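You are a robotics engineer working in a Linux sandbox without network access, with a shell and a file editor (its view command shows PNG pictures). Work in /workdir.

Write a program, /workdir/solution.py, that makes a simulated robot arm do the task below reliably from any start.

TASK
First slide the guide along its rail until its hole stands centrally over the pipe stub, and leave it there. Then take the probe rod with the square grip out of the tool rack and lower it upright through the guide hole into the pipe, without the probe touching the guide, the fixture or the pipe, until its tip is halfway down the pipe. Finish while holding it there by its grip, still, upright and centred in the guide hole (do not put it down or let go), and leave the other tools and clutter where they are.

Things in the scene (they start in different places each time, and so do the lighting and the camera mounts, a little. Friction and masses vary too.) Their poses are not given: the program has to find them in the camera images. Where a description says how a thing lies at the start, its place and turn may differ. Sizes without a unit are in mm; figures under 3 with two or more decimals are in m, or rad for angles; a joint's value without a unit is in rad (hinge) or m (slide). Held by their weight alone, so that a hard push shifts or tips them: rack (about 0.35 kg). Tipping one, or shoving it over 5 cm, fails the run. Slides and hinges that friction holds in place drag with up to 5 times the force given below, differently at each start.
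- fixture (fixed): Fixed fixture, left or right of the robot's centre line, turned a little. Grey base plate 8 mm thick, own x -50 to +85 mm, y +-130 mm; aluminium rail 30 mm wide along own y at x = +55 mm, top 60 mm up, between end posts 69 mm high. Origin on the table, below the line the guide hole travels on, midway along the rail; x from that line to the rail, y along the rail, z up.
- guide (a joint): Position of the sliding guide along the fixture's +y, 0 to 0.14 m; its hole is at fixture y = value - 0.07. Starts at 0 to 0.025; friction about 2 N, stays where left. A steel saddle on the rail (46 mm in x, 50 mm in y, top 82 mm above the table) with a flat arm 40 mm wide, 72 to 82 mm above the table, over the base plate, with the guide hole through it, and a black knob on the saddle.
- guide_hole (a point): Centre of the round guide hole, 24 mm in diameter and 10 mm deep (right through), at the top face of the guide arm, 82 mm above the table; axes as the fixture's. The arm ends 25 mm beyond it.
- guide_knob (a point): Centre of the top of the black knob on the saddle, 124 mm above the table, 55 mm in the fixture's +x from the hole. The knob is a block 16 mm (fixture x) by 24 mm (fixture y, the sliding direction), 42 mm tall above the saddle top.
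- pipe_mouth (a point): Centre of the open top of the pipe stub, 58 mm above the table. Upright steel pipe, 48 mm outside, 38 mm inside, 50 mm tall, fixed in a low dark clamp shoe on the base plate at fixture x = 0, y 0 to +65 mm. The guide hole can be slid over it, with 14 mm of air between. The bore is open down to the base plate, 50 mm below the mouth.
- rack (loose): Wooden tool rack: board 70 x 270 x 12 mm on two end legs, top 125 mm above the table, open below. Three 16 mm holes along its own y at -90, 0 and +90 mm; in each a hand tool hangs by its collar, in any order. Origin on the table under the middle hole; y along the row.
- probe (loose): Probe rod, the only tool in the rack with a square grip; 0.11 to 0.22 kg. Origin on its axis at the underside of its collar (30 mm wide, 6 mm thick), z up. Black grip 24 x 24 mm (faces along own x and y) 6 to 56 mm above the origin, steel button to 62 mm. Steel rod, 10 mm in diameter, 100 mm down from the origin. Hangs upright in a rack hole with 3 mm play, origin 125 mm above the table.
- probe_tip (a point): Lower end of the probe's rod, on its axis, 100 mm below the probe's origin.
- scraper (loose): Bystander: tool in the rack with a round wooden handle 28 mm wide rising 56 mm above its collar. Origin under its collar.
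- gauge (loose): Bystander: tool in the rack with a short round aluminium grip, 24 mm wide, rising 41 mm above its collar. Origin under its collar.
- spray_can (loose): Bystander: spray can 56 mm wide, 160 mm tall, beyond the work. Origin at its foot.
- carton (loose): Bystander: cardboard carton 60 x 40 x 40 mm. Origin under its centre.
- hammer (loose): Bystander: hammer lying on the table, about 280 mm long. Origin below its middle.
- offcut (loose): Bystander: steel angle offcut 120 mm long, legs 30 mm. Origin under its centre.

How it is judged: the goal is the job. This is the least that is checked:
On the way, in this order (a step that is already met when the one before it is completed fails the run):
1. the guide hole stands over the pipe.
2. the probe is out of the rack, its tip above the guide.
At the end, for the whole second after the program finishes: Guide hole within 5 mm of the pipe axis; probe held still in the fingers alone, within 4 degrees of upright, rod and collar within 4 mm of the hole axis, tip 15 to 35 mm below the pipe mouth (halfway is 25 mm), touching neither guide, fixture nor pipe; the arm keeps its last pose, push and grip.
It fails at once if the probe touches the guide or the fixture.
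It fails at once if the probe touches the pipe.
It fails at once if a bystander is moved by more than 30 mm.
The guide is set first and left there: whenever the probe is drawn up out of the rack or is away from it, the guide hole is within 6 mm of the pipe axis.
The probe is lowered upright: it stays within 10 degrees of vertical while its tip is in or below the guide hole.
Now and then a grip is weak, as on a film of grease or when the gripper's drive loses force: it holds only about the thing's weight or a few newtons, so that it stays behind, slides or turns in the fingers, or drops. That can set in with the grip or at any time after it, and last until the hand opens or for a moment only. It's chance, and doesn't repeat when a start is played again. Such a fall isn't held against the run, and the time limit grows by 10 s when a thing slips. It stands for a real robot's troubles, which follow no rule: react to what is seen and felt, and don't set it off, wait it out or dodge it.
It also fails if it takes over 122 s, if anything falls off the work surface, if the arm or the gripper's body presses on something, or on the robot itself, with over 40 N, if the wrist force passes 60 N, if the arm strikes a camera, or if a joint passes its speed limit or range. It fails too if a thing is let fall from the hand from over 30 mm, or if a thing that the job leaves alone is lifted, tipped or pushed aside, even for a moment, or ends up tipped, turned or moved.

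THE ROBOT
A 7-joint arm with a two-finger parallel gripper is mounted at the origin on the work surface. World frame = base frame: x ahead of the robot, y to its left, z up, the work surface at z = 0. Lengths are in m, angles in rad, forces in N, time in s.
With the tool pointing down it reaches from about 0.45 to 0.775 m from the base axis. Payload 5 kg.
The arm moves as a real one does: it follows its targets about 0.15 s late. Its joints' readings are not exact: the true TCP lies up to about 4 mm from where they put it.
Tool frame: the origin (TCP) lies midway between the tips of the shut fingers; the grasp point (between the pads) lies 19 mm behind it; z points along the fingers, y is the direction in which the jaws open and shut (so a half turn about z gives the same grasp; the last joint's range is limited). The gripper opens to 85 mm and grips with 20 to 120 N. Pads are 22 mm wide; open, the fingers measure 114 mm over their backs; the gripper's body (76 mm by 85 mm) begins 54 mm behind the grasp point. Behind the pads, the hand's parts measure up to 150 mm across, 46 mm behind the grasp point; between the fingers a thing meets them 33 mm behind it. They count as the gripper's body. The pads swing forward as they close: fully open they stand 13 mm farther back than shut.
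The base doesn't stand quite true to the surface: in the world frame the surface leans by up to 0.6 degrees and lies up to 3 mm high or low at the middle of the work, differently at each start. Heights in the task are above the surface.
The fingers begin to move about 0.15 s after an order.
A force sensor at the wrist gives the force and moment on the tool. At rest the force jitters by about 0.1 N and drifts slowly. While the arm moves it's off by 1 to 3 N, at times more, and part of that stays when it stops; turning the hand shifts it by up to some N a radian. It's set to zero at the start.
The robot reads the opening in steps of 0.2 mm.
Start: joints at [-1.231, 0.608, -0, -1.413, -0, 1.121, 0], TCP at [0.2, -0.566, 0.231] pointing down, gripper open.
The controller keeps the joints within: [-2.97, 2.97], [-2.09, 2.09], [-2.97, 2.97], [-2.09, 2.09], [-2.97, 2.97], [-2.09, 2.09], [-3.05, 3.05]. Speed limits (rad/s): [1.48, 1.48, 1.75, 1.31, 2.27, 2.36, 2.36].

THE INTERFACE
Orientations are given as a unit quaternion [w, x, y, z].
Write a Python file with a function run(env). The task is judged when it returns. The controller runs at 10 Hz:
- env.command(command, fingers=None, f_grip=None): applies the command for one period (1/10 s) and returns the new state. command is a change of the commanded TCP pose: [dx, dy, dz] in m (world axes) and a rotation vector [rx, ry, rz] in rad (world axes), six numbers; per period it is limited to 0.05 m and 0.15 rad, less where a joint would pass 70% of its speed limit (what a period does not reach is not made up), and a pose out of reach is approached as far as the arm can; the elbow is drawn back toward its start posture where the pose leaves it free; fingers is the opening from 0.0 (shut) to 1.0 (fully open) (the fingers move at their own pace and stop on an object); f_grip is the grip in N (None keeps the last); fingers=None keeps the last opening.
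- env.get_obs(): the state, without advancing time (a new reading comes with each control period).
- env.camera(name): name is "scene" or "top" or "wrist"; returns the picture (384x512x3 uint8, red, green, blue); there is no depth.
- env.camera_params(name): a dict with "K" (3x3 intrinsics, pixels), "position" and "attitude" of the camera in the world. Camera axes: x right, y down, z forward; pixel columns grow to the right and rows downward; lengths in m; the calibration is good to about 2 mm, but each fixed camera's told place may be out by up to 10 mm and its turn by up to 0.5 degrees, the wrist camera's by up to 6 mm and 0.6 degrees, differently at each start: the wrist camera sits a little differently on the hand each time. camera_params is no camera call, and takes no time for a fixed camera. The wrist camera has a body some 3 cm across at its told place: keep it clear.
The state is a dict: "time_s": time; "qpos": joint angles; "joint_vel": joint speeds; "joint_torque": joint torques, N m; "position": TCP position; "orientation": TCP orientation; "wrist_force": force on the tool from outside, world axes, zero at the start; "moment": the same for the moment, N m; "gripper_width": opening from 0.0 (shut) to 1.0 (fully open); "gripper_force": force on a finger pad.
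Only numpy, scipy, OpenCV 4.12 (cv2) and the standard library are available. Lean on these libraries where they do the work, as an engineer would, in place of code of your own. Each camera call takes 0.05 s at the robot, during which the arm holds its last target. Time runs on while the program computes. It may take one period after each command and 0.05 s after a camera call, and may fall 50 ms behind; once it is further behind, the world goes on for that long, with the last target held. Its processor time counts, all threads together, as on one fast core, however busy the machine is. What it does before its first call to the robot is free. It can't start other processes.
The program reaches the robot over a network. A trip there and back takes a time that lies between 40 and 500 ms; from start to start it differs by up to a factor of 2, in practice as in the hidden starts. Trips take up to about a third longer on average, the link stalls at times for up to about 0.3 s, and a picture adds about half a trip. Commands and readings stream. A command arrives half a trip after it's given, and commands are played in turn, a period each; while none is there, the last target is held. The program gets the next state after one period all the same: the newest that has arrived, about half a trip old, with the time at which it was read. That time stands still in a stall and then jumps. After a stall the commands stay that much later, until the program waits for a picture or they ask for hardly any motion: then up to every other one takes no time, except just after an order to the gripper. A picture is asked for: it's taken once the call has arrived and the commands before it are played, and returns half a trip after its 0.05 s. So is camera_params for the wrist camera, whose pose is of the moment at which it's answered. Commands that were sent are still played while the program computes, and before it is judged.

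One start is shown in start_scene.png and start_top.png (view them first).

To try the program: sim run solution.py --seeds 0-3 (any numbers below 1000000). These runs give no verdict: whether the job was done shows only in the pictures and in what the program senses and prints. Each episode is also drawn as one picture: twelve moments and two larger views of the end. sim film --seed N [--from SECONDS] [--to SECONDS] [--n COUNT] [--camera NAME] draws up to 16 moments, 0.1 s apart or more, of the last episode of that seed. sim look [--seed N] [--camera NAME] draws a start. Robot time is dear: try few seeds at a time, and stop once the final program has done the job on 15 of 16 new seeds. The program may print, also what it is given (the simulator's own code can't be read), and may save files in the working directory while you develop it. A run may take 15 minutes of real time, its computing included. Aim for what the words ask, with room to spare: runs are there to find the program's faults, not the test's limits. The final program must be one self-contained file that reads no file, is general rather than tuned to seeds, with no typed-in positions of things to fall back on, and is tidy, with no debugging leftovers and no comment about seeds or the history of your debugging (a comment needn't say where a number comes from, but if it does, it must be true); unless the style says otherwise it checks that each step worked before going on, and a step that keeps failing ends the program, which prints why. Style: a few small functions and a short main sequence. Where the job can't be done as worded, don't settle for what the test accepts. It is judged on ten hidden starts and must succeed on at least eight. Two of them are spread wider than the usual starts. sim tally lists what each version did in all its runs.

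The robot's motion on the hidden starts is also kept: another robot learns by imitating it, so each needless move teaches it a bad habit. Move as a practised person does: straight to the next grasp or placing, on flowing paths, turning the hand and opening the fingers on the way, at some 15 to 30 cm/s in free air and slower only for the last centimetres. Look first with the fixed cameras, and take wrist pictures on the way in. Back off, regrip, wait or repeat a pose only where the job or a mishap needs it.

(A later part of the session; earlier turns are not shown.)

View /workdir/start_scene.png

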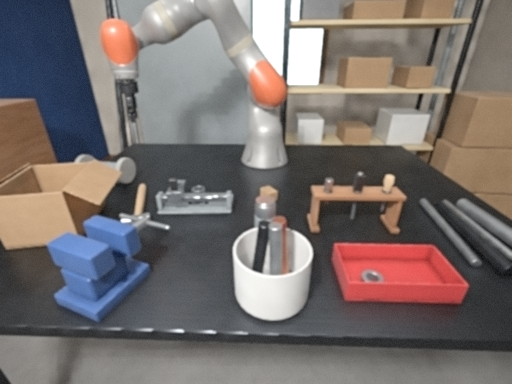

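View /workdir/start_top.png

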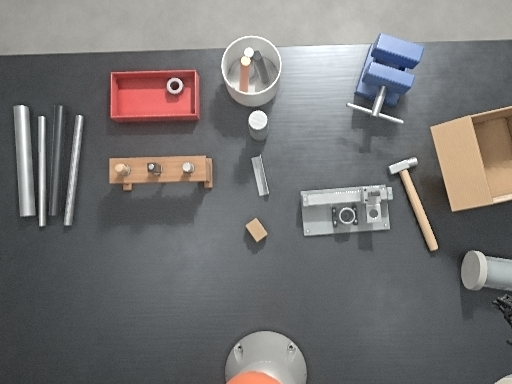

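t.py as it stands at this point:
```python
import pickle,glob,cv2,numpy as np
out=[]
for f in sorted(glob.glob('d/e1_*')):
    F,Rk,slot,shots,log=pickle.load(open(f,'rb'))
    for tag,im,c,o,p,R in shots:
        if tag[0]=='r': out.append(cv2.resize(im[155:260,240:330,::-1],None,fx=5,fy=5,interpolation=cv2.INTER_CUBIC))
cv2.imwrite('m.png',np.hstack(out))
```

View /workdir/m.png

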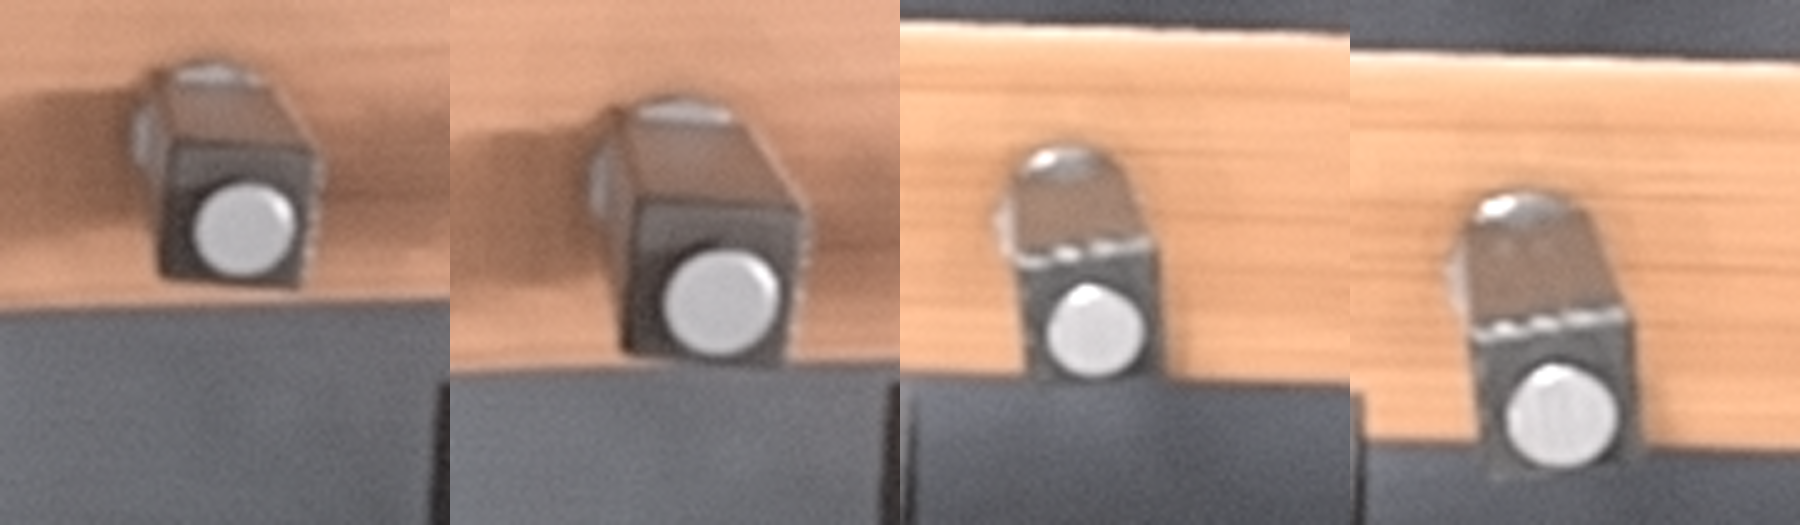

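```bash
cd /workdir; cat > solution.py <<'E'
"""Slide the guide over the pipe stub, then lower the probe through it into the pipe.

Things are found by fitting their edges to the pictures: roughly with the top camera, finely
with the wrist camera. A pose is [x, y, z, tilt about own x, tilt about own y, yaw]; the
fixture's has two more numbers, the y of the pipe and of the guide hole along the rail.
"""
import cv2
import numpy as np
from scipy.optimize import least_squares
from scipy.spatial.transform import Rotation

MM = 1e-3
YAW, PIPE_Y, GUIDE_Y = 5, 6, 7
STROKE = 0.085            # full opening of the fingers
OPEN = 0.6                # opening for reaching round the knob or the probe
GRIP_WIDTH = 0.024        # of the knob and of the probe's grip
TCP_ON_PROBE = 0.019      # TCP height above the probe's origin when gripping it
TRAVEL_Z = 0.235          # TCP height that clears the tools in the rack
FAST, SLOW = 0.28, 0.06   # m/s
TRIES = 4


class Failure(Exception):
    """The job cannot go on."""


# ---------------------------------------------------------------- edge models
# An edge sample is a pair of points: one on the edge and one a little further along it.

def line(a, b, step=4):
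    a, b = np.array(a, float), np.array(b, float)
    length = np.linalg.norm(b - a)
    n = int(length / step)
    points = a + np.outer((np.arange(n) + 0.5) / n, b - a)
    return np.stack([points, points + 0.2 * (b - a) / length], 1) * MM


def rectangle(x0, x1, y0, y1, z, step=4):
    corners = [(x0, y0, z), (x1, y0, z), (x1, y1, z), (x0, y1, z)]
    return np.vstack([line(corners[i - 1], corners[i], step) for i in range(4)])


def circle(radius, z, n=40):
    a = np.arange(n)[:, None] * 2 * np.pi / n + [0, 0.01]
    return np.stack([radius * np.cos(a), radius * np.sin(a), np.full_like(a, z)], -1) * MM


def boxes(*limits):
    return np.reshape(limits, (-1, 3, 2)) * MM


def grid(*axes):
    return np.stack(np.meshgrid(*axes, indexing="ij"), -1).reshape(-1, len(axes))


PLATE = np.vstack([rectangle(-50, 85, -130, 130, 8, 6),
                   line((40, -110, 60), (40, 110, 60), 6), line((70, -110, 60), (70, 110, 60), 6)])
PIPE = np.vstack([circle(19, 58), circle(24, 58)])
GUIDE = np.vstack([circle(12, 82), line((-25, -20, 82), (-25, 20, 82), 3),
                   line((-25, -20, 82), (30, -20, 82), 3), line((-25, 20, 82), (30, 20, 82), 3),
                   rectangle(32, 78, -25, 25, 82)])
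BOARD = rectangle(-35, 35, -135, 135, 125, 5)
SLOTS = np.array([[0, y, 125] for y in (-90, 0, 90)]) * MM
PROBE_HEAD = np.vstack([circle(8, 62, 32), rectangle(-12, 12, -12, 12, 56, 2), circle(15, 6, 32),
                        line((12, -12, 8), (12, -12, 54), 4), line((-12, 12, 8), (-12, 12, 54), 4)])
RAIL_SOLID = boxes(40, 70, -135, 135, 8, 60)
GUIDE_SOLID = boxes(-25, 32, -20, 20, 72, 82, 32, 78, -25, 25, 50, 82, 47, 63, -12, 12, 82, 124)
PROBE_SOLID = boxes(-12, 12, -12, 12, 6, 56, -11, 11, -11, 11, 0, 6)


def matrix(quaternion):
    return Rotation.from_quat(np.roll(quaternion, -1)).as_matrix()


def axes_of(pose):
    return Rotation.from_euler("xyz", pose[..., 3:6]).as_matrix()


def place(points, pose):
    """World coordinates of points given in a thing's own frame."""
    return np.asarray(points) @ axes_of(pose).T + pose[:3]


def along(y):
    return np.array([0, y, 0])


def fixture_edges(fixture):
    parts = [PLATE, PIPE + along(fixture[PIPE_Y]), GUIDE + along(fixture[GUIDE_Y])]
    return place(np.vstack(parts), fixture)


def fixture_solids(fixture):
    guide_origin = place(along(fixture[GUIDE_Y]), fixture)
    return [(RAIL_SOLID, axes_of(fixture), fixture[:3]), (GUIDE_SOLID, axes_of(fixture), guide_origin)]


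def probe_solids(probe):
    return [(PROBE_SOLID, axes_of(probe), probe[:3])]


def hand_solids(obs):
    """Boxes round the fingers and their links."""
    w = obs["gripper_width"] * STROKE / MM / 2
    side = boxes(-13, 13, w - 2, w + 16, -50, 3, -21, 21, w - 5, 80, -110, -38)
    other = side.copy()
    other[:, 1] = -side[:, 1, ::-1]
    return [(np.vstack([side, other]), matrix(obs["orientation"]), obs["position"])]


# ---------------------------------------------------------------- pictures

def sample(image, pixels):
    flat = pixels.reshape(-1, pixels.shape[-2], 2).astype(np.float32)
    return cv2.remap(image, flat, None, cv2.INTER_LINEAR).reshape(pixels.shape[:-1] + image.shape[2:])


class View:
    """A picture, the camera that took it, and solids known to block its sight."""

    def __init__(self, image, K, position, axes, solids=()):
        self.image = image.astype(np.float32)
        self.K, self.position, self.axes, self.solids = K, position, axes, list(solids)
        self.sharp, self.soft = self.gradient(0.7), self.gradient(1.5)

    def gradient(self, blur):
        smooth = cv2.GaussianBlur(self.image, (0, 0), blur)
        return [cv2.Sobel(smooth, -1, dx, 1 - dx, scale=1 / 8) for dx in (1, 0)]

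    def project(self, points):
        rays = (points - self.position) @ (self.axes @ self.K.T)
        return rays[..., :2] / rays[..., 2:]

    def pixels_and_normals(self, edges):
        pixels = self.project(edges)
        tangent = pixels[..., 1, :] - pixels[..., 0, :]
        tangent /= np.linalg.norm(tangent, axis=-1, keepdims=True)
        return pixels[..., 0, :], tangent[..., ::-1] * [1, -1]

    def visible(self, edges, solids=()):
        """Which edge samples have a free line of sight?"""
        free = np.ones(len(edges), bool)
        for limits, axes, origin in self.solids + list(solids):
            start = (edges[:, 0] - origin) @ axes
            ray = (self.position - edges[:, 0]) @ axes
            t = np.sort((limits[:, None] - start[..., None]) / (ray[..., None] + 1e-12), -1)
            free &= (t[..., 1].min(-1) - np.maximum(t[..., 0].max(-1), 0) < 0.003).all(0)
        return free

    def contrast(self, gradient, pixels, normals):
        across = sample(gradient[0], pixels) * normals[..., :1] + sample(gradient[1], pixels) * normals[..., 1:]
        return np.sqrt((across ** 2).mean(-1))

    def best(self, edges, poses):
        """The pose that lays the edges on the most contrast, and its score."""
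        placed = edges.reshape(-1, 3) @ axes_of(poses).transpose(0, 2, 1) + poses[:, None, :3]
        contrast = self.contrast(self.soft, *self.pixels_and_normals(placed.reshape(len(poses), -1, 2, 3)))
        scores = (contrast / (contrast + 6)).mean(-1)
        return poses[scores.argmax()].copy(), scores.max()

    def nearest_edges(self, pixels, normals, reach):
        """Distance along each normal to an edge in the picture, and a weight for it."""
        steps = np.arange(-reach, reach + 0.1, 0.5)
        c = self.contrast(self.sharp, pixels[:, None] + normals[:, None] * steps[:, None], normals[:, None])
        peaks = (c[:, 1:-1] >= c[:, :-2]) & (c[:, 1:-1] > c[:, 2:]) & (c[:, 1:-1] > 3)
        k = (peaks * c[:, 1:-1] * np.exp(-(steps[1:-1] / reach) ** 2)).argmax(1) + 1
        before, top, after = (c[np.arange(len(k)), k + i] for i in (-1, 0, 1))
        distance = steps[k] + 0.25 * (before - after) / np.minimum(before - 2 * top + after, -1e-6)
        return np.where(peaks.any(1), distance, 0), peaks.any(1) * top / (top + 8)

    def fit(self, model, start, spread, solids=()):
        """Refine a model's numbers; also return the share of its edges that the picture bears out."""
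        free = self.visible(model(start), solids)
        if free.sum() < 20:
            return start, 0.0
        x = np.zeros(len(start))
        for reach in (4, 3, 2, 2, 2):
            pixels, normals = self.pixels_and_normals(model(start + x * spread)[free])
            distance, weight = self.nearest_edges(pixels, normals, reach)
            found = pixels + normals * distance[:, None]
            weight = weight / np.hypot(1, distance / (0.3 * reach))

            def residuals(x):
                miss = ((self.project(model(start + x * spread)[free, 0]) - found) * normals).sum(1)
                return np.r_[weight * miss, x]
            x = least_squares(residuals, x, method="lm", max_nfev=3 * len(x)).x
        return start + x * spread, np.mean((weight > 0) & (abs(distance) < 1))

    def plan(self, z, cell):
        """The picture redrawn as a plan of the work area at height z, and each cell's place."""
        x, y = np.meshgrid(np.arange(0.25, 0.9, cell), np.arange(-0.6, 0.6, cell), indexing="ij")
        points = np.dstack([x, y, np.full_like(x, z)])
        return sample(self.image, self.project(points)), points


def around(pose, x=(0,), y=(0,), z=(0,), yaw=(0,)):
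    """Poses shifted along the pose's own axes (mm) and turned (degrees)."""
    steps = grid(x, y, z, yaw)
    poses = np.tile(pose, (len(steps), 1))
    poses[:, :3] = place(steps[:, :3] * MM, pose)
    poses[:, YAW] += np.radians(steps[:, 3])
    return poses


def span(reach, step):
    return np.arange(-reach, reach + step / 2, step)


# ---------------------------------------------------------------- finding things

def spot_fixture(top):
    """Find the bright ring of the pipe mouth, the base plate round it, and then the guide."""
    image, points = top.plan(0.058, 2 * MM)
    ring = np.exp(-((np.hypot(*np.mgrid[-30:31:2, -30:31:2]) - 21.5) / 3) ** 2).astype(np.float32)
    match = cv2.matchTemplate(image.min(2), ring, cv2.TM_CCOEFF_NORMED)
    peaks = match == cv2.dilate(match, np.ones((15, 15)))
    candidates = []
    for i in np.argsort(-match[peaks])[:3]:
        pipe = points[15:-15, 15:-15][peaks][i] * [1, 1, 0]
        poses = np.vstack([around(np.r_[pipe, 0, 0, yaw], y=np.arange(-72, 8, 4))
                           for yaw in np.radians(span(40, 2.5))])
        pose, score = top.best(PLATE[::2], poses)
        candidates.append((score + 0.5 * match[peaks][i], pose, pipe))
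    _, pose, pipe = max(candidates, key=lambda c: c[0])
    guide, _ = top.best(GUIDE, around(pose, y=np.arange(-76, -38)))
    start = np.r_[pose, (np.array([pipe, guide[:3]]) - pose[:3]) @ axes_of(pose)[:, 1]]
    spread = np.array([5, 5, 0, 0, 0, 50, 5, 5]) * MM
    fixture, support = top.fit(fixture_edges, start, spread, fixture_solids(start))
    if support < 0.5:
        raise Failure("the top camera does not show the fixture")
    return fixture


def spot_rack(top):
    """Find a wood-coloured patch the size of the rack's board, then the tools' heads on it."""
    image, points = top.plan(0.125, 5 * MM)
    r, g, b = np.moveaxis(image + 1, 2, 0)
    hue = (g - b) / np.maximum(r - b, 1)
    wood = np.clip(((r - b) / r - 0.15) / 0.12, 0, 1) * (hue > 0.15) * (hue < 0.75)
    u, v = np.mgrid[-165:166:5, -165:166:5]
    candidates = []
    for yaw in np.radians(span(60, 3)):
        x, y = abs(u * np.cos(yaw) + v * np.sin(yaw)), abs(v * np.cos(yaw) - u * np.sin(yaw))
        board = (x < 35) & (y < 135)
        rim = (x < 50) & (y < 150) & ~board
        match = cv2.filter2D(wood, -1, board / board.sum() - rim / rim.sum(), borderType=cv2.BORDER_CONSTANT)
        candidates.append((match.max(), points.reshape(-1, 3)[match.argmax()], yaw))
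    score, centre, yaw = max(candidates, key=lambda c: c[0])
    if score < 0.3:
        raise Failure("the top camera does not show the rack")
    rack, _ = top.best(BOARD, around(np.r_[centre[:2], 0, 0, 0, yaw], x=span(9, 1.5), yaw=span(5, 1)))
    heads = [circle(12, 50, 32) + slot for slot in SLOTS]
    return top.best(np.vstack([BOARD, *heads]), around(rack, y=span(40, 1)))[0]


def probe_slot(view, rack):
    """The rack hole whose tool has a black grip, in world coordinates."""
    grip = np.vstack([circle(11, z, 16)[:, 0] for z in (30, 45, 56)])
    colours = [sample(view.image, view.project(place(grip + slot, rack))) for slot in SLOTS]
    return place(SLOTS[np.argmin([np.percentile(c.max(1), 40) for c in colours])], rack)


def measure_fixture(view, guess, reach, solids=()):
    """The fixture as the wrist camera sees it, looked for within reach (mm) of the guess."""
    edges = fixture_edges(guess)
    own = ((edges - guess[:3]) @ axes_of(guess))[view.visible(edges, [*fixture_solids(guess), *solids])]
    start, _ = view.best(own[::2], around(guess, span(reach, 3), span(reach, 3), span(6, 6)))
    spread = np.array([10, 10, 10, 6, 6, 30, 3, 3]) * MM
    return view.fit(fixture_edges, start, spread, [*fixture_solids(start), *solids])


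def measure_racked_probe(view, rack):
    """The rack and the probe hanging in it, as the wrist camera sees them."""
    edges = np.vstack([BOARD[::2], *(circle(15, 6, 16) + slot for slot in SLOTS)])
    rack, _ = view.best(edges, around(rack, span(18, 3), span(24, 3), span(6, 6), span(2, 2)))
    rack, rack_support = view.fit(lambda p: place(BOARD, p), rack, np.array([10, 10, 10, 6, 6, 50]) * MM)
    probe = np.r_[probe_slot(view, rack), rack[3:]]
    edges = PROBE_HEAD[view.visible(place(PROBE_HEAD, probe), probe_solids(probe))]
    probe, _ = view.best(edges, around(probe, span(5, 1), span(5, 1), yaw=span(42, 6)))
    spread = np.array([3, 3, 0.5, 5, 5, 200]) * MM
    probe, support = view.fit(lambda p: place(PROBE_HEAD, p), probe, spread, probe_solids(probe))
    return rack, probe, min(support, rack_support)


# ---------------------------------------------------------------- the arm

class Arm:
    """Moves the downward-pointing hand; yaw is the heading of the side that carries the camera."""

    def __init__(self, env):
        self.env = env
        camera = env.camera_params("wrist")
        self.read()
        hand = matrix(self.obs["orientation"])
        self.K = camera["K"]
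        self.camera_place = (camera["position"] - self.position) @ hand
        self.camera_axes = hand.T @ matrix(camera["attitude"])

    def read(self):
        self.obs = self.env.get_obs()
        hand = matrix(self.obs["orientation"])
        self.position, self.yaw = self.obs["position"].copy(), np.arctan2(hand[1, 0], hand[0, 0])

    def width(self):
        return self.obs["gripper_width"] * STROKE

    def hold(self, periods, **fingers):
        for _ in range(periods):
            self.obs = self.env.command(np.zeros(6), **fingers)

    def move(self, legs, yaw=None, **fingers):
        """Flow through (point, speed) legs, rounding the corners and turning on the fast legs."""
        points = np.array([self.position, *(point for point, _ in legs)])
        speeds = np.array([speed for _, speed in legs])
        times = np.linalg.norm(np.diff(points, axis=0), axis=1) / speeds + 1e-6
        turn = 0 if yaw is None else yaw - self.yaw
        turning = np.argmax(times * speeds)
        times[turning] = max(times[turning], abs(turn) / 0.9)
        path = np.c_[points, turn * (np.arange(len(points)) > turning)]
        clock = np.r_[0, np.cumsum(times)]
        ticks = np.linspace(0, clock[-1], int(np.ceil(clock[-1] * 10)) + 1)
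        window = np.hanning(7)[1:-1] / np.hanning(7).sum()
        steps = np.transpose([np.convolve(np.diff(np.interp(ticks, clock, c)), window) for c in path.T])
        for dx, dy, dz, dyaw in steps:
            self.obs = self.env.command([dx, dy, dz, 0, 0, dyaw], **fingers)
            self.position, self.yaw = self.position + [dx, dy, dz], self.yaw + dyaw

    def grip(self, force):
        """Close the fingers; did they stop on something as wide as expected?"""
        for _ in range(25):
            before = self.obs
            self.hold(1, fingers=0.0, f_grip=force)
            fresh = self.obs["time_s"] > before["time_s"]
            still = abs(self.obs["gripper_width"] - before["gripper_width"]) < 0.005
            if fresh and still and self.obs["gripper_width"] < OPEN - 0.05:
                break
        return abs(self.width() - GRIP_WIDTH) < 3 * MM

    def look(self):
        """A wrist picture, once the hand has settled."""
        self.hold(2)
        image = self.env.camera("wrist")
        self.read()
        hand = matrix(self.obs["orientation"])
        return View(image, self.K, self.position + hand @ self.camera_place, hand @ self.camera_axes,
                    hand_solids(self.obs))


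def at_height(point, z):
    return np.r_[point[:2], z]


def above(point, dz):
    return point + [0, 0, dz]


def knob_grip(fixture, y):
    return place([0.055, y, 0.103], fixture)


def run(env):
    arm = Arm(env)
    camera = env.camera_params("top")
    top = View(env.camera("top"), camera["K"], camera["position"], matrix(camera["attitude"]))
    rough, rack = spot_fixture(top), spot_rack(top)
    slot = probe_slot(top, rack)
    lookout = place([0.04, rough[GUIDE_Y], 0.21], rough)
    arm.move([(lookout * 0.8 + arm.position * 0.2 + [0, 0, 0.025], FAST), (lookout, FAST)], rough[YAW], fingers=OPEN)
    fixture, support = measure_fixture(arm.look(), rough, 27)
    print(rough, fixture, support)
    shift = fixture[:3] - rough[:3]
    rack[:3] += shift
    slot += shift
    knob = knob_grip(fixture, fixture[GUIDE_Y])
    arm.move([(above(knob, 0.05), 0.18), (knob, 0.1)], fixture[YAW])
    print(arm.grip(30), arm.width())
    arm.move([(knob_grip(fixture, fixture[PIPE_Y]), 0.1)])
    arm.hold(1)
    arm.hold(3, fingers=OPEN)
    guess = fixture.copy()
    guess[GUIDE_Y] = guess[PIPE_Y]
    fixture, support = measure_fixture(arm.look(), guess, 6)
    print(fixture, support)
    miss = (knob_grip(fixture, fixture[GUIDE_Y]) - arm.position) @ matrix(arm.obs["orientation"])
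    print("miss", miss)
    arm.camera_place[1] -= miss[1]
    arm.move([(at_height(arm.position, TRAVEL_Z), FAST), (at_height(slot, TRAVEL_Z), FAST)], rack[YAW])
    rack, probe, support = measure_racked_probe(arm.look(), rack)
    print(rack, probe, support)
    grasp = place([0, 0, TCP_ON_PROBE], probe)
    arm.move([(above(grasp, 0.06), 0.15), (grasp, 0.1)], probe[YAW])
    print(arm.grip(60), arm.width())
    arm.look()
    hole = place([0, fixture[GUIDE_Y], 0.082], fixture)
    arm.move([(above(grasp, 0.17), 0.2)])
    arm.look()
    arm.move([(at_height(hole, arm.position[2]), FAST), (above(hole, 0.119 + 0.05), 0.15)], fixture[YAW])
    arm.look()
    arm.move([(above(hole, 0.119 + 0.015), 0.15)])
    arm.look()
    arm.move([(above(hole, 0.119 - 0.049), SLOW)])
    arm.look()
E
cat > wrap.py <<'E'

import pickle as _pk, os as _os, time as _tm, traceback as _tb
_run = run
class _Rec:
    def __init__(s, env): s.env=env; s.log=[]; s.shots=[]; s.params={}
    def command(s, c, fingers=None, f_grip=None):
        o=s.env.command(c, fingers=fingers, f_grip=f_grip); s.log.append((np.array(c),fingers,o)); return o
    def get_obs(s): return s.env.get_obs()
    def camera(s, n):
        im=s.env.camera(n); s.shots.append((n,im,s.env.get_obs(),len(s.log))); return im
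    def camera_params(s, n):
        s.params[n]=s.env.camera_params(n); return s.params[n]
_views=[]
_fit=View.fit
def _rfit(self, model, start, spread, solids=()):
    x,sup=_fit(self,model,start,spread,solids)
    E=model(x); free=self.visible(E,solids)
    if not _views or _views[-1][0] is not self: _views.append((self,[]))
    _views[-1][1].append((self.project(E[free,0]),x,sup)); return x,sup
View.fit=_rfit
def run(env):
    np.set_printoptions(precision=4,suppress=True,linewidth=170)
    r=_Rec(env)
    try: _run(r)
    except Exception: _tb.print_exc()
    n=len([f for f in _os.listdir('d') if f.startswith('r')]); name='d/r%03d_%d.pkl'%(n,int(abs(r.params['top']['position'][0])*1e5)%10000)
    print(name,'supports',[[round(f[2],2) for f in v[1]] for v in _views])
    _pk.dump(dict(log=r.log,shots=r.shots,params=r.params,fits=[(v.image.astype(np.uint8),f) for v,f in _views]),open(name,'wb'))
E
cat > t.py <<'E'
from solution import *
import pickle,glob,time
np.set_printoptions(precision=3,suppress=True,linewidth=170)
D=pickle.load(open('d/e0_88101.pkl','rb'));p=D['top'][0];out=[]
for f in sorted(glob.glob('top/*.png')):
    t=time.process_time();im=cv2.imread(f)
    v=View(im[:,:,::-1],p['K'],p['position'],matrix(p['attitude']))
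    F=spot_fixture(v);t1=time.process_time();R=spot_rack(v);s=probe_slot(v,R)
    print(f,F,R,round(t1-t,2),round(time.process_time()-t1,2))
    for q in v.project(np.vstack([fixture_edges(F),place(BOARD,R),circle(20,56)+s])[:,0]): im[int(q[1]+.5),int(q[0]+.5)]=(0,255,0)
    out.append(im[90:290,80:440])
out+=[0*out[0]]*4
cv2.imwrite('m.png',np.vstack([np.hstack(out[k*5:k*5+5]) for k in range(10)]))
for f in sorted(glob.glob('d/e1_*')):
    F,Rk,slot,shots,log=pickle.load(open(f,'rb'))
    for tag,im,c,o,p,R in shots:
        v=View(im,c['K'],c['position'],matrix(c['attitude']),hand_solids(o) if tag!='top' else ());t=time.process_time()
        if tag=='top': F=spot_fixture(v);Rk=spot_rack(v);print(F,Rk)
        if tag[0]=='f': print(tag,*measure_fixture(v,F,27),time.process_time()-t)
        if tag[0]=='r': print(tag,*measure_racked_probe(v,Rk),time.process_time()-t)
E
python3 t.py | tail -22
```

View /workdir/m.png

```text
top/137.png [ 0.535  0.224  0.     0.     0.     0.051  0.055 -0.068] [ 0.556 -0.328  0.     0.     0.    -0.401] 0.19 0.12
top/138.png [ 0.463  0.146  0.     0.     0.     0.175  0.023 -0.047] [ 0.637 -0.19   0.     0.     0.     0.052] 0.2 0.12
top/139.png [ 0.477  0.323  0.     0.     0.    -0.215  0.003 -0.071] [ 0.666 -0.145  0.     0.     0.     0.   ] 0.19 0.11
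top/2.png [ 0.509  0.328  0.     0.     0.    -0.196  0.035 -0.061] [ 0.426 -0.293  0.     0.     0.    -0.314] 0.2 0.12
top/3.png [ 0.495 -0.31   0.     0.     0.    -0.012  0.026 -0.058] [ 0.429  0.282  0.     0.     0.    -0.035] 0.2 0.12
top/4.png [ 0.564  0.288  0.     0.     0.    -0.2    0.056 -0.057] [ 0.628 -0.126  0.     0.     0.    -0.07 ] 0.2 0.11
top/5.png [ 0.58  -0.232  0.     0.     0.    -0.093  0.041 -0.066] [ 0.439  0.347  0.     0.     0.    -0.262] 0.19 0.12
top/6.png [ 0.408  0.282  0.     0.     0.    -0.079  0.003 -0.068] [ 0.483 -0.123  0.     0.     0.    -0.07 ] 0.19 0.12
[ 0.499 -0.256  0.     0.     0.     0.184  0.048 -0.058] [0.58  0.154 0.    0.    0.    0.052]
f1 [ 0.499 -0.265 -0.002  0.001  0.008  0.19   0.048 -0.058] 0.8932584269662921 0.1448101539999982
f2 [ 0.499 -0.266 -0.001 -0.     0.007  0.19   0.048 -0.057] 0.9107142857142857 0.1096009880000004
f3 [ 0.498 -0.272 -0.003 -0.001  0.009  0.189  0.048 -0.058] 0.9087837837837838 0.12661708699999963
f4 [ 0.505 -0.264 -0.002  0.001  0.004  0.187  0.049 -0.057] 0.8603351955307262 0.13523488000000228
r1 [0.582 0.149 0.    0.001 0.004 0.059] [ 0.584  0.149  0.125  0.001  0.003 -0.024] 0.6982758620689655 0.28248093899999915
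r2 [0.583 0.148 0.001 0.001 0.003 0.06 ] [ 0.585  0.149  0.126 -0.     0.003 -0.041] 0.6379310344827587 0.2657724479999999
[ 0.509  0.308  0.     0.     0.    -0.162  0.036 -0.059] [ 0.446 -0.316  0.     0.     0.    -0.279]
f1 [ 0.49   0.302  0.001 -0.001 -0.004 -0.158  0.037 -0.058] 0.8850931677018633 0.1462321969999998
f2 [ 0.491  0.301  0.002 -0.    -0.003 -0.158  0.036 -0.056] 0.8016528925619835 0.11190369100000197
f3 [ 0.494  0.298 -0.     0.001 -0.001 -0.16   0.037 -0.058] 0.9615384615384616 0.11696180099999864
f4 [ 0.493  0.308  0.001 -0.002  0.005 -0.161  0.035 -0.059] 0.8986301369863013 0.1333863380000011
r1 [ 0.432 -0.318 -0.004  0.001  0.002 -0.273] [ 0.431 -0.318  0.121  0.001  0.002 -0.086] 0.6792452830188679 0.2638273759999983
r2 [ 0.433 -0.323  0.005  0.     0.001 -0.273] [ 0.434 -0.318  0.13  -0.     0.001 -0.031] 0.2857142857142857 0.3084769680000008
```

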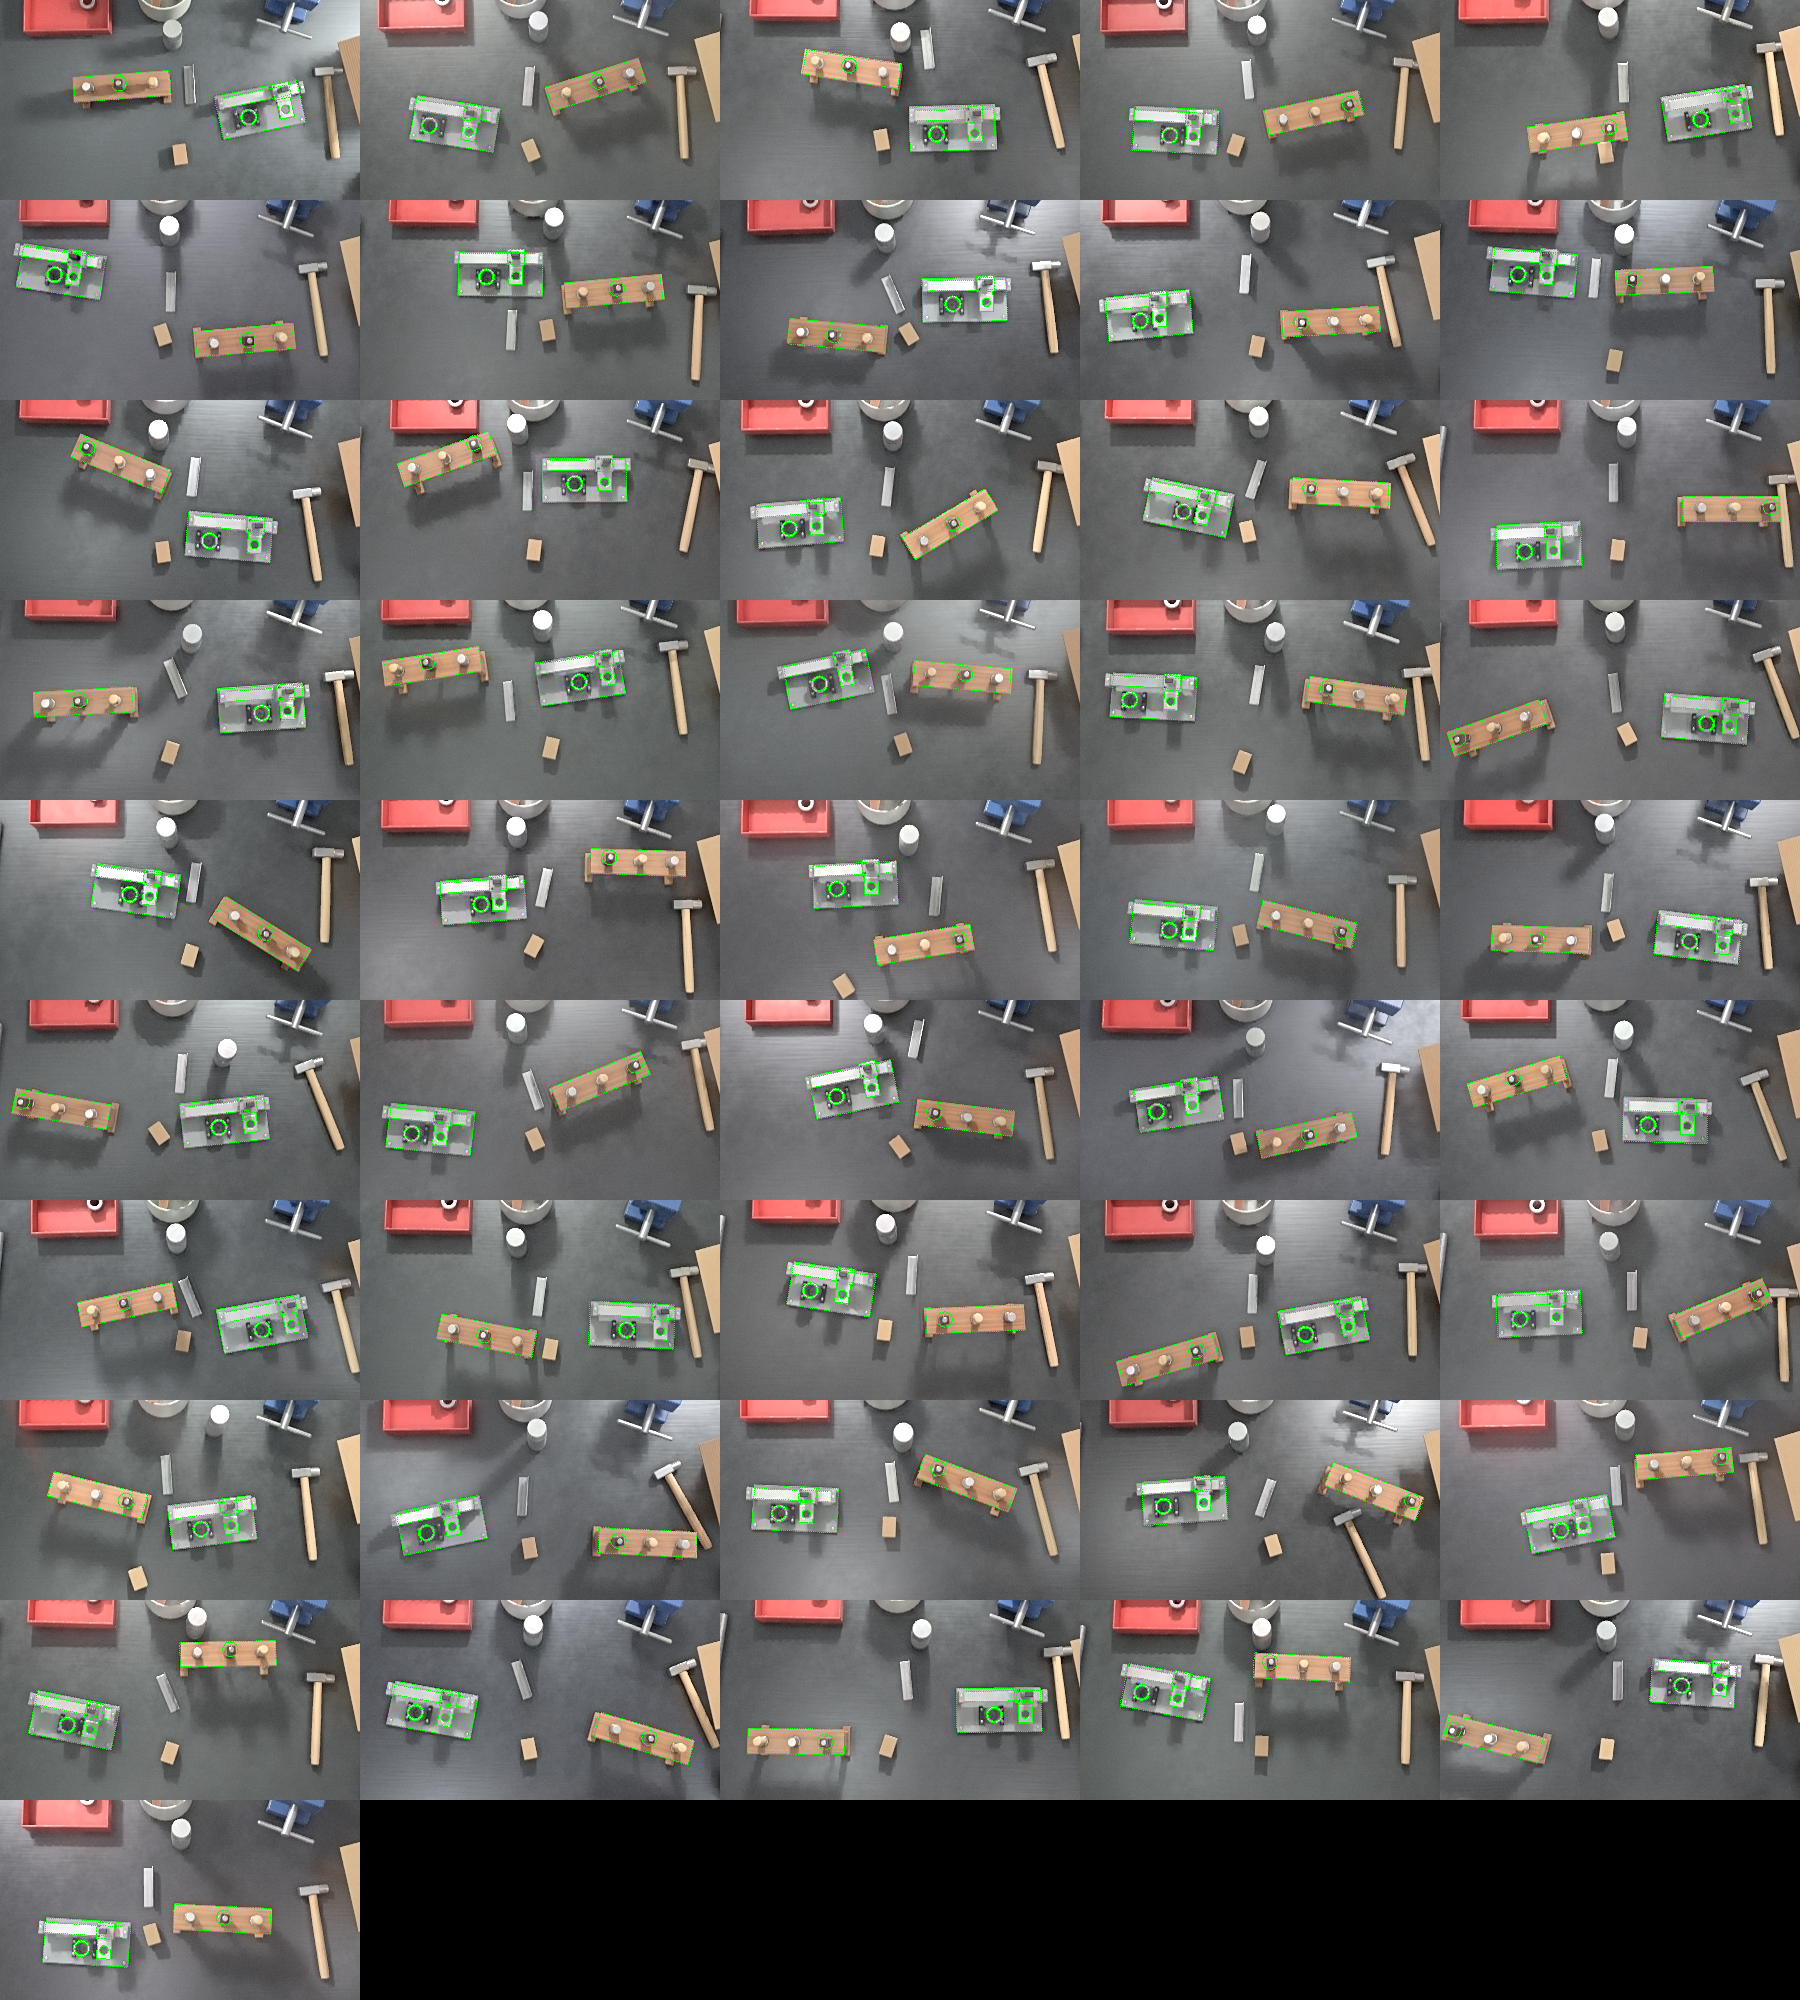

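```bash
cd /workdir; cat > dbg.py <<'E'
from solution import *
import pickle,glob,time
np.set_printoptions(precision=4,suppress=True,linewidth=170)
def overlay(im,pts,k=3,box=None):
    im=cv2.resize(np.ascontiguousarray(im[:,:,::-1]).astype(np.uint8),None,fx=k,fy=k,interpolation=cv2.INTER_CUBIC)
    for P,col in zip(pts,[(0,0,255),(0,255,0),(255,0,0),(0,255,255)]*5):
        for p in P: cv2.circle(im,tuple(int(round(q)) for q in (p+.5)*k-.5),1,col,-1)
    return im if box is None else im[box[2]*k:box[3]*k,box[0]*k:box[1]*k]
def tile(out,n,name='m.png'):
    out=out+[0*out[0]]*(-len(out)%n);cv2.imwrite(name,np.vstack([np.hstack(out[k:k+n]) for k in range(0,len(out),n)]))
E
cat > t.py <<'E'
from dbg import *
out=[]
for f in sorted(glob.glob('d/e1_*')):
    F,Rk,slot,shots,log=pickle.load(open(f,'rb'))
    for tag,im,c,o,p,R in shots:
        v=View(im,c['K'],c['position'],matrix(c['attitude']),hand_solids(o) if tag!='top' else ());t=time.process_time()
        if tag=='top': F=spot_fixture(v);Rk=spot_rack(v);print(F,Rk)
        if tag[0]=='r':
            r,p,s=measure_racked_probe(v,Rk);print(r,p,s);E=place(PROBE_HEAD,p)
            out.append(overlay(im,[v.project(place(BOARD,r)[:,0]),v.project(E[v.visible(E,probe_solids(p)),0])],4,(100,470,130,260)))
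tile(out,1)
E
python3 t.py
```

View /workdir/m.png

```text
[ 0.4985 -0.256   0.      0.      0.      0.1841  0.0481 -0.0576] [0.5801 0.154  0.     0.     0.     0.0524]
[0.5821 0.149  0.0002 0.0015 0.0036 0.0587] [ 0.5844  0.149   0.1252  0.0009  0.0032 -0.0235] 0.6982758620689655
[0.5827 0.1484 0.0007 0.0009 0.0031 0.0598] [ 0.5847  0.1493  0.1255 -0.0001  0.0034 -0.0411] 0.6379310344827587
[ 0.5087  0.3078  0.      0.      0.     -0.1624  0.0362 -0.0593] [ 0.4461 -0.3162  0.      0.      0.     -0.2793]
[ 0.4323 -0.3183 -0.0039  0.0007  0.0018 -0.2733] [ 0.4307 -0.3182  0.121   0.0011  0.002  -0.0855] 0.6792452830188679
[ 0.4334 -0.3234  0.0052  0.      0.0006 -0.2728] [ 0.4344 -0.318   0.1302 -0.0004  0.001  -0.0309] 0.2857142857142857
```

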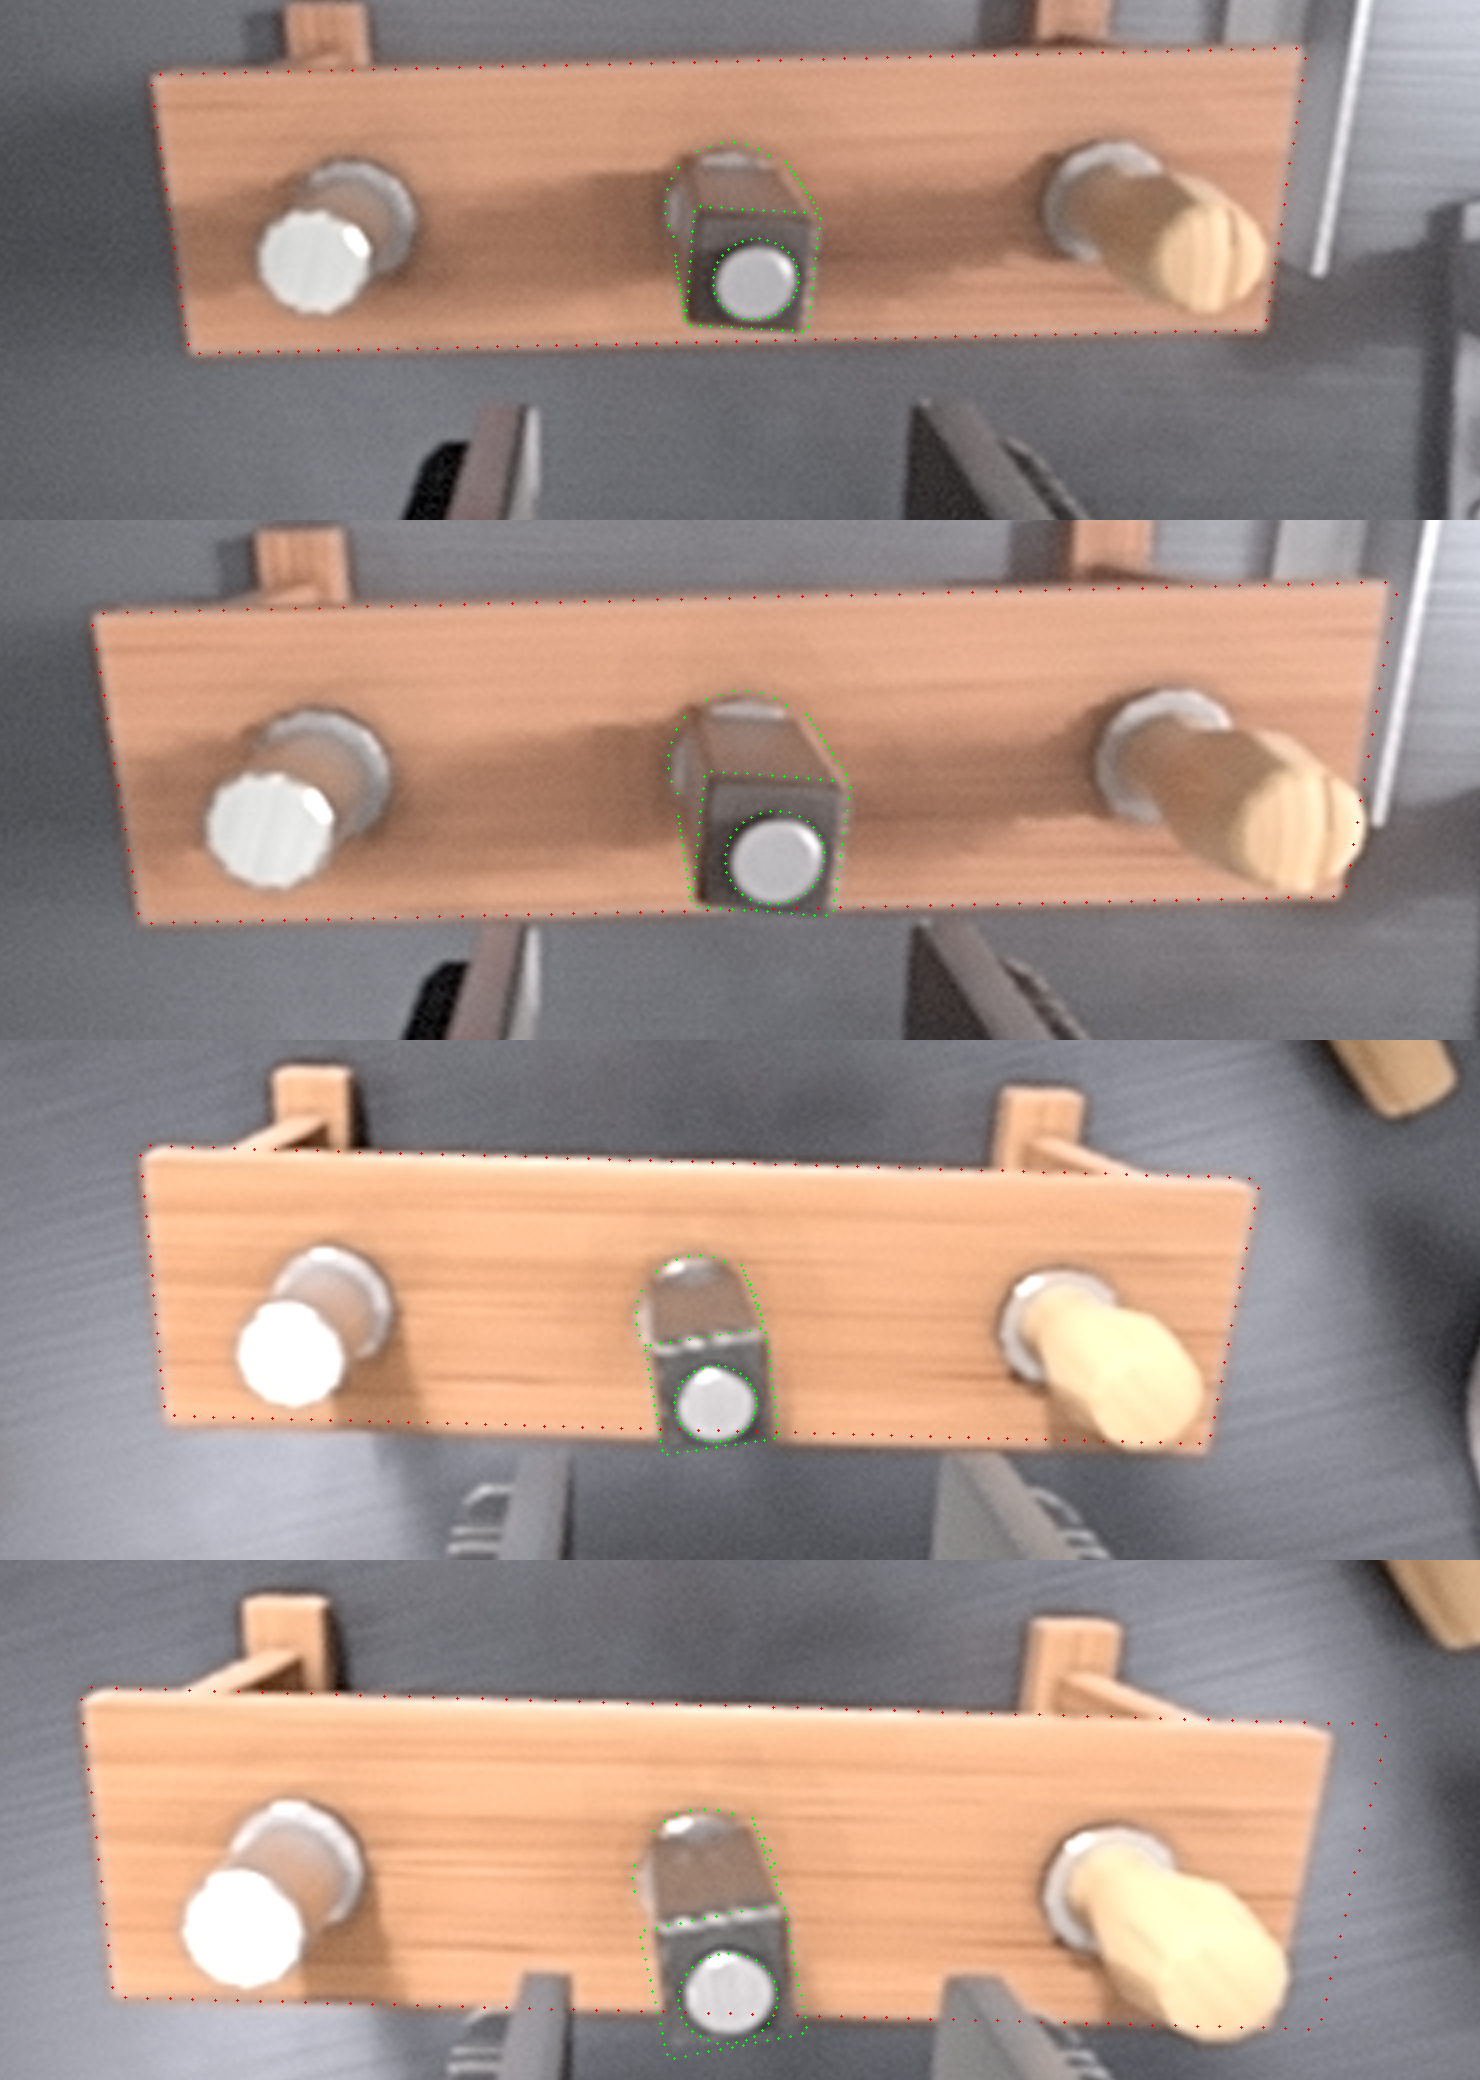

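```bash
cd /workdir; python3 - <<'E'
s=open('solution.py').read()
s=s.replace('''BOARD = rectangle(-35, 35, -135, 135, 125, 5)
''','''BOARD = np.vstack([line((35, -135, 113), (35, 135, 113), 8), line((-35, -135, 125), (-35, 135, 125), 8),
                   line((-35, -135, 125), (35, -135, 125), 2.5), line((-35, 135, 125), (35, 135, 125), 2.5)])
''').replace('circle(8, 62, 32)','circle(7.5, 62, 32)')
open('solution.py','w').write(s)
E
python3 t.py
cat > go.sh <<'E'
cat solution.py wrap.py > dev.py; sim run dev.py --seeds $1
E
cat > show.py <<'E'
from dbg import *
import sys
D=pickle.load(open(sys.argv[1],'rb'))
tile([overlay(s[1],[],2,(100,420,100,340)) for s in D['shots'][1:]],3)
E
sh go.sh 1
```

```text
[ 0.4985 -0.256   0.      0.      0.      0.1841  0.0481 -0.0576] [0.5816 0.1541 0.     0.     0.     0.0524]
[ 0.5814  0.149  -0.0007 -0.0004  0.0007  0.0601] [ 0.5839  0.1487  0.1243 -0.0007 -0.0002 -0.027 ] 0.7931034482758621
[ 0.5814  0.1489 -0.0007 -0.0006  0.0009  0.0616] [ 0.584   0.1487  0.1242 -0.0005  0.0002 -0.0391] 0.7931034482758621
[ 0.5087  0.3078  0.      0.      0.     -0.1624  0.0362 -0.0593] [ 0.4473 -0.3175  0.      0.      0.     -0.2793]
[ 0.4304 -0.3178 -0.004   0.0001  0.0012 -0.273 ] [ 0.4306 -0.3182  0.1209  0.0007  0.0013 -0.0833] 0.7547169811320755
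[ 0.4304 -0.3176 -0.0042  0.0002  0.0012 -0.2725] [ 0.4307 -0.3181  0.1208  0.0011  0.001  -0.0692] 0.6952380952380952
seed 1: ran (23.64 s, 0.37 s of it while the program computed)
  peaks (forces smoothed over 0.04 s; joint_speed as a share of its limit): {'wrist_N': 9.54, 'joint_speed': 0.31}
  printed:
    [ 0.4985 -0.256   0.      0.      0.      0.1842  0.0481 -0.0576] [ 0.4993 -0.2653 -0.0011  0.0011  0.0086  0.1893  0.0483 -0.0574] 0.8657534246575342
    True 0.023260538641686184
    [ 0.4988 -0.2623 -0.0013  0.0031  0.0141  0.1912  0.0483  0.0481] 0.7309644670050761
    miss [ 0.0005 -0.0028  0.0004]
    [ 0.5813  0.1466 -0.0006 -0.0002  0.0012  0.0606] [ 0.584   0.1463  0.1243 -0.0008  0.0002 -0.0139] 0.8362068965517241
    True 0.023260538641686184
    d/r000_2612.pkl supports [[np.float64(0.95)], [np.float64(0.87)], [np.float64(0.73)], [np.float64(0.96), np.float64(0.84)]]
seed 1 drawn, picture: /workdir/pics/film_4_1.png
1 run
```

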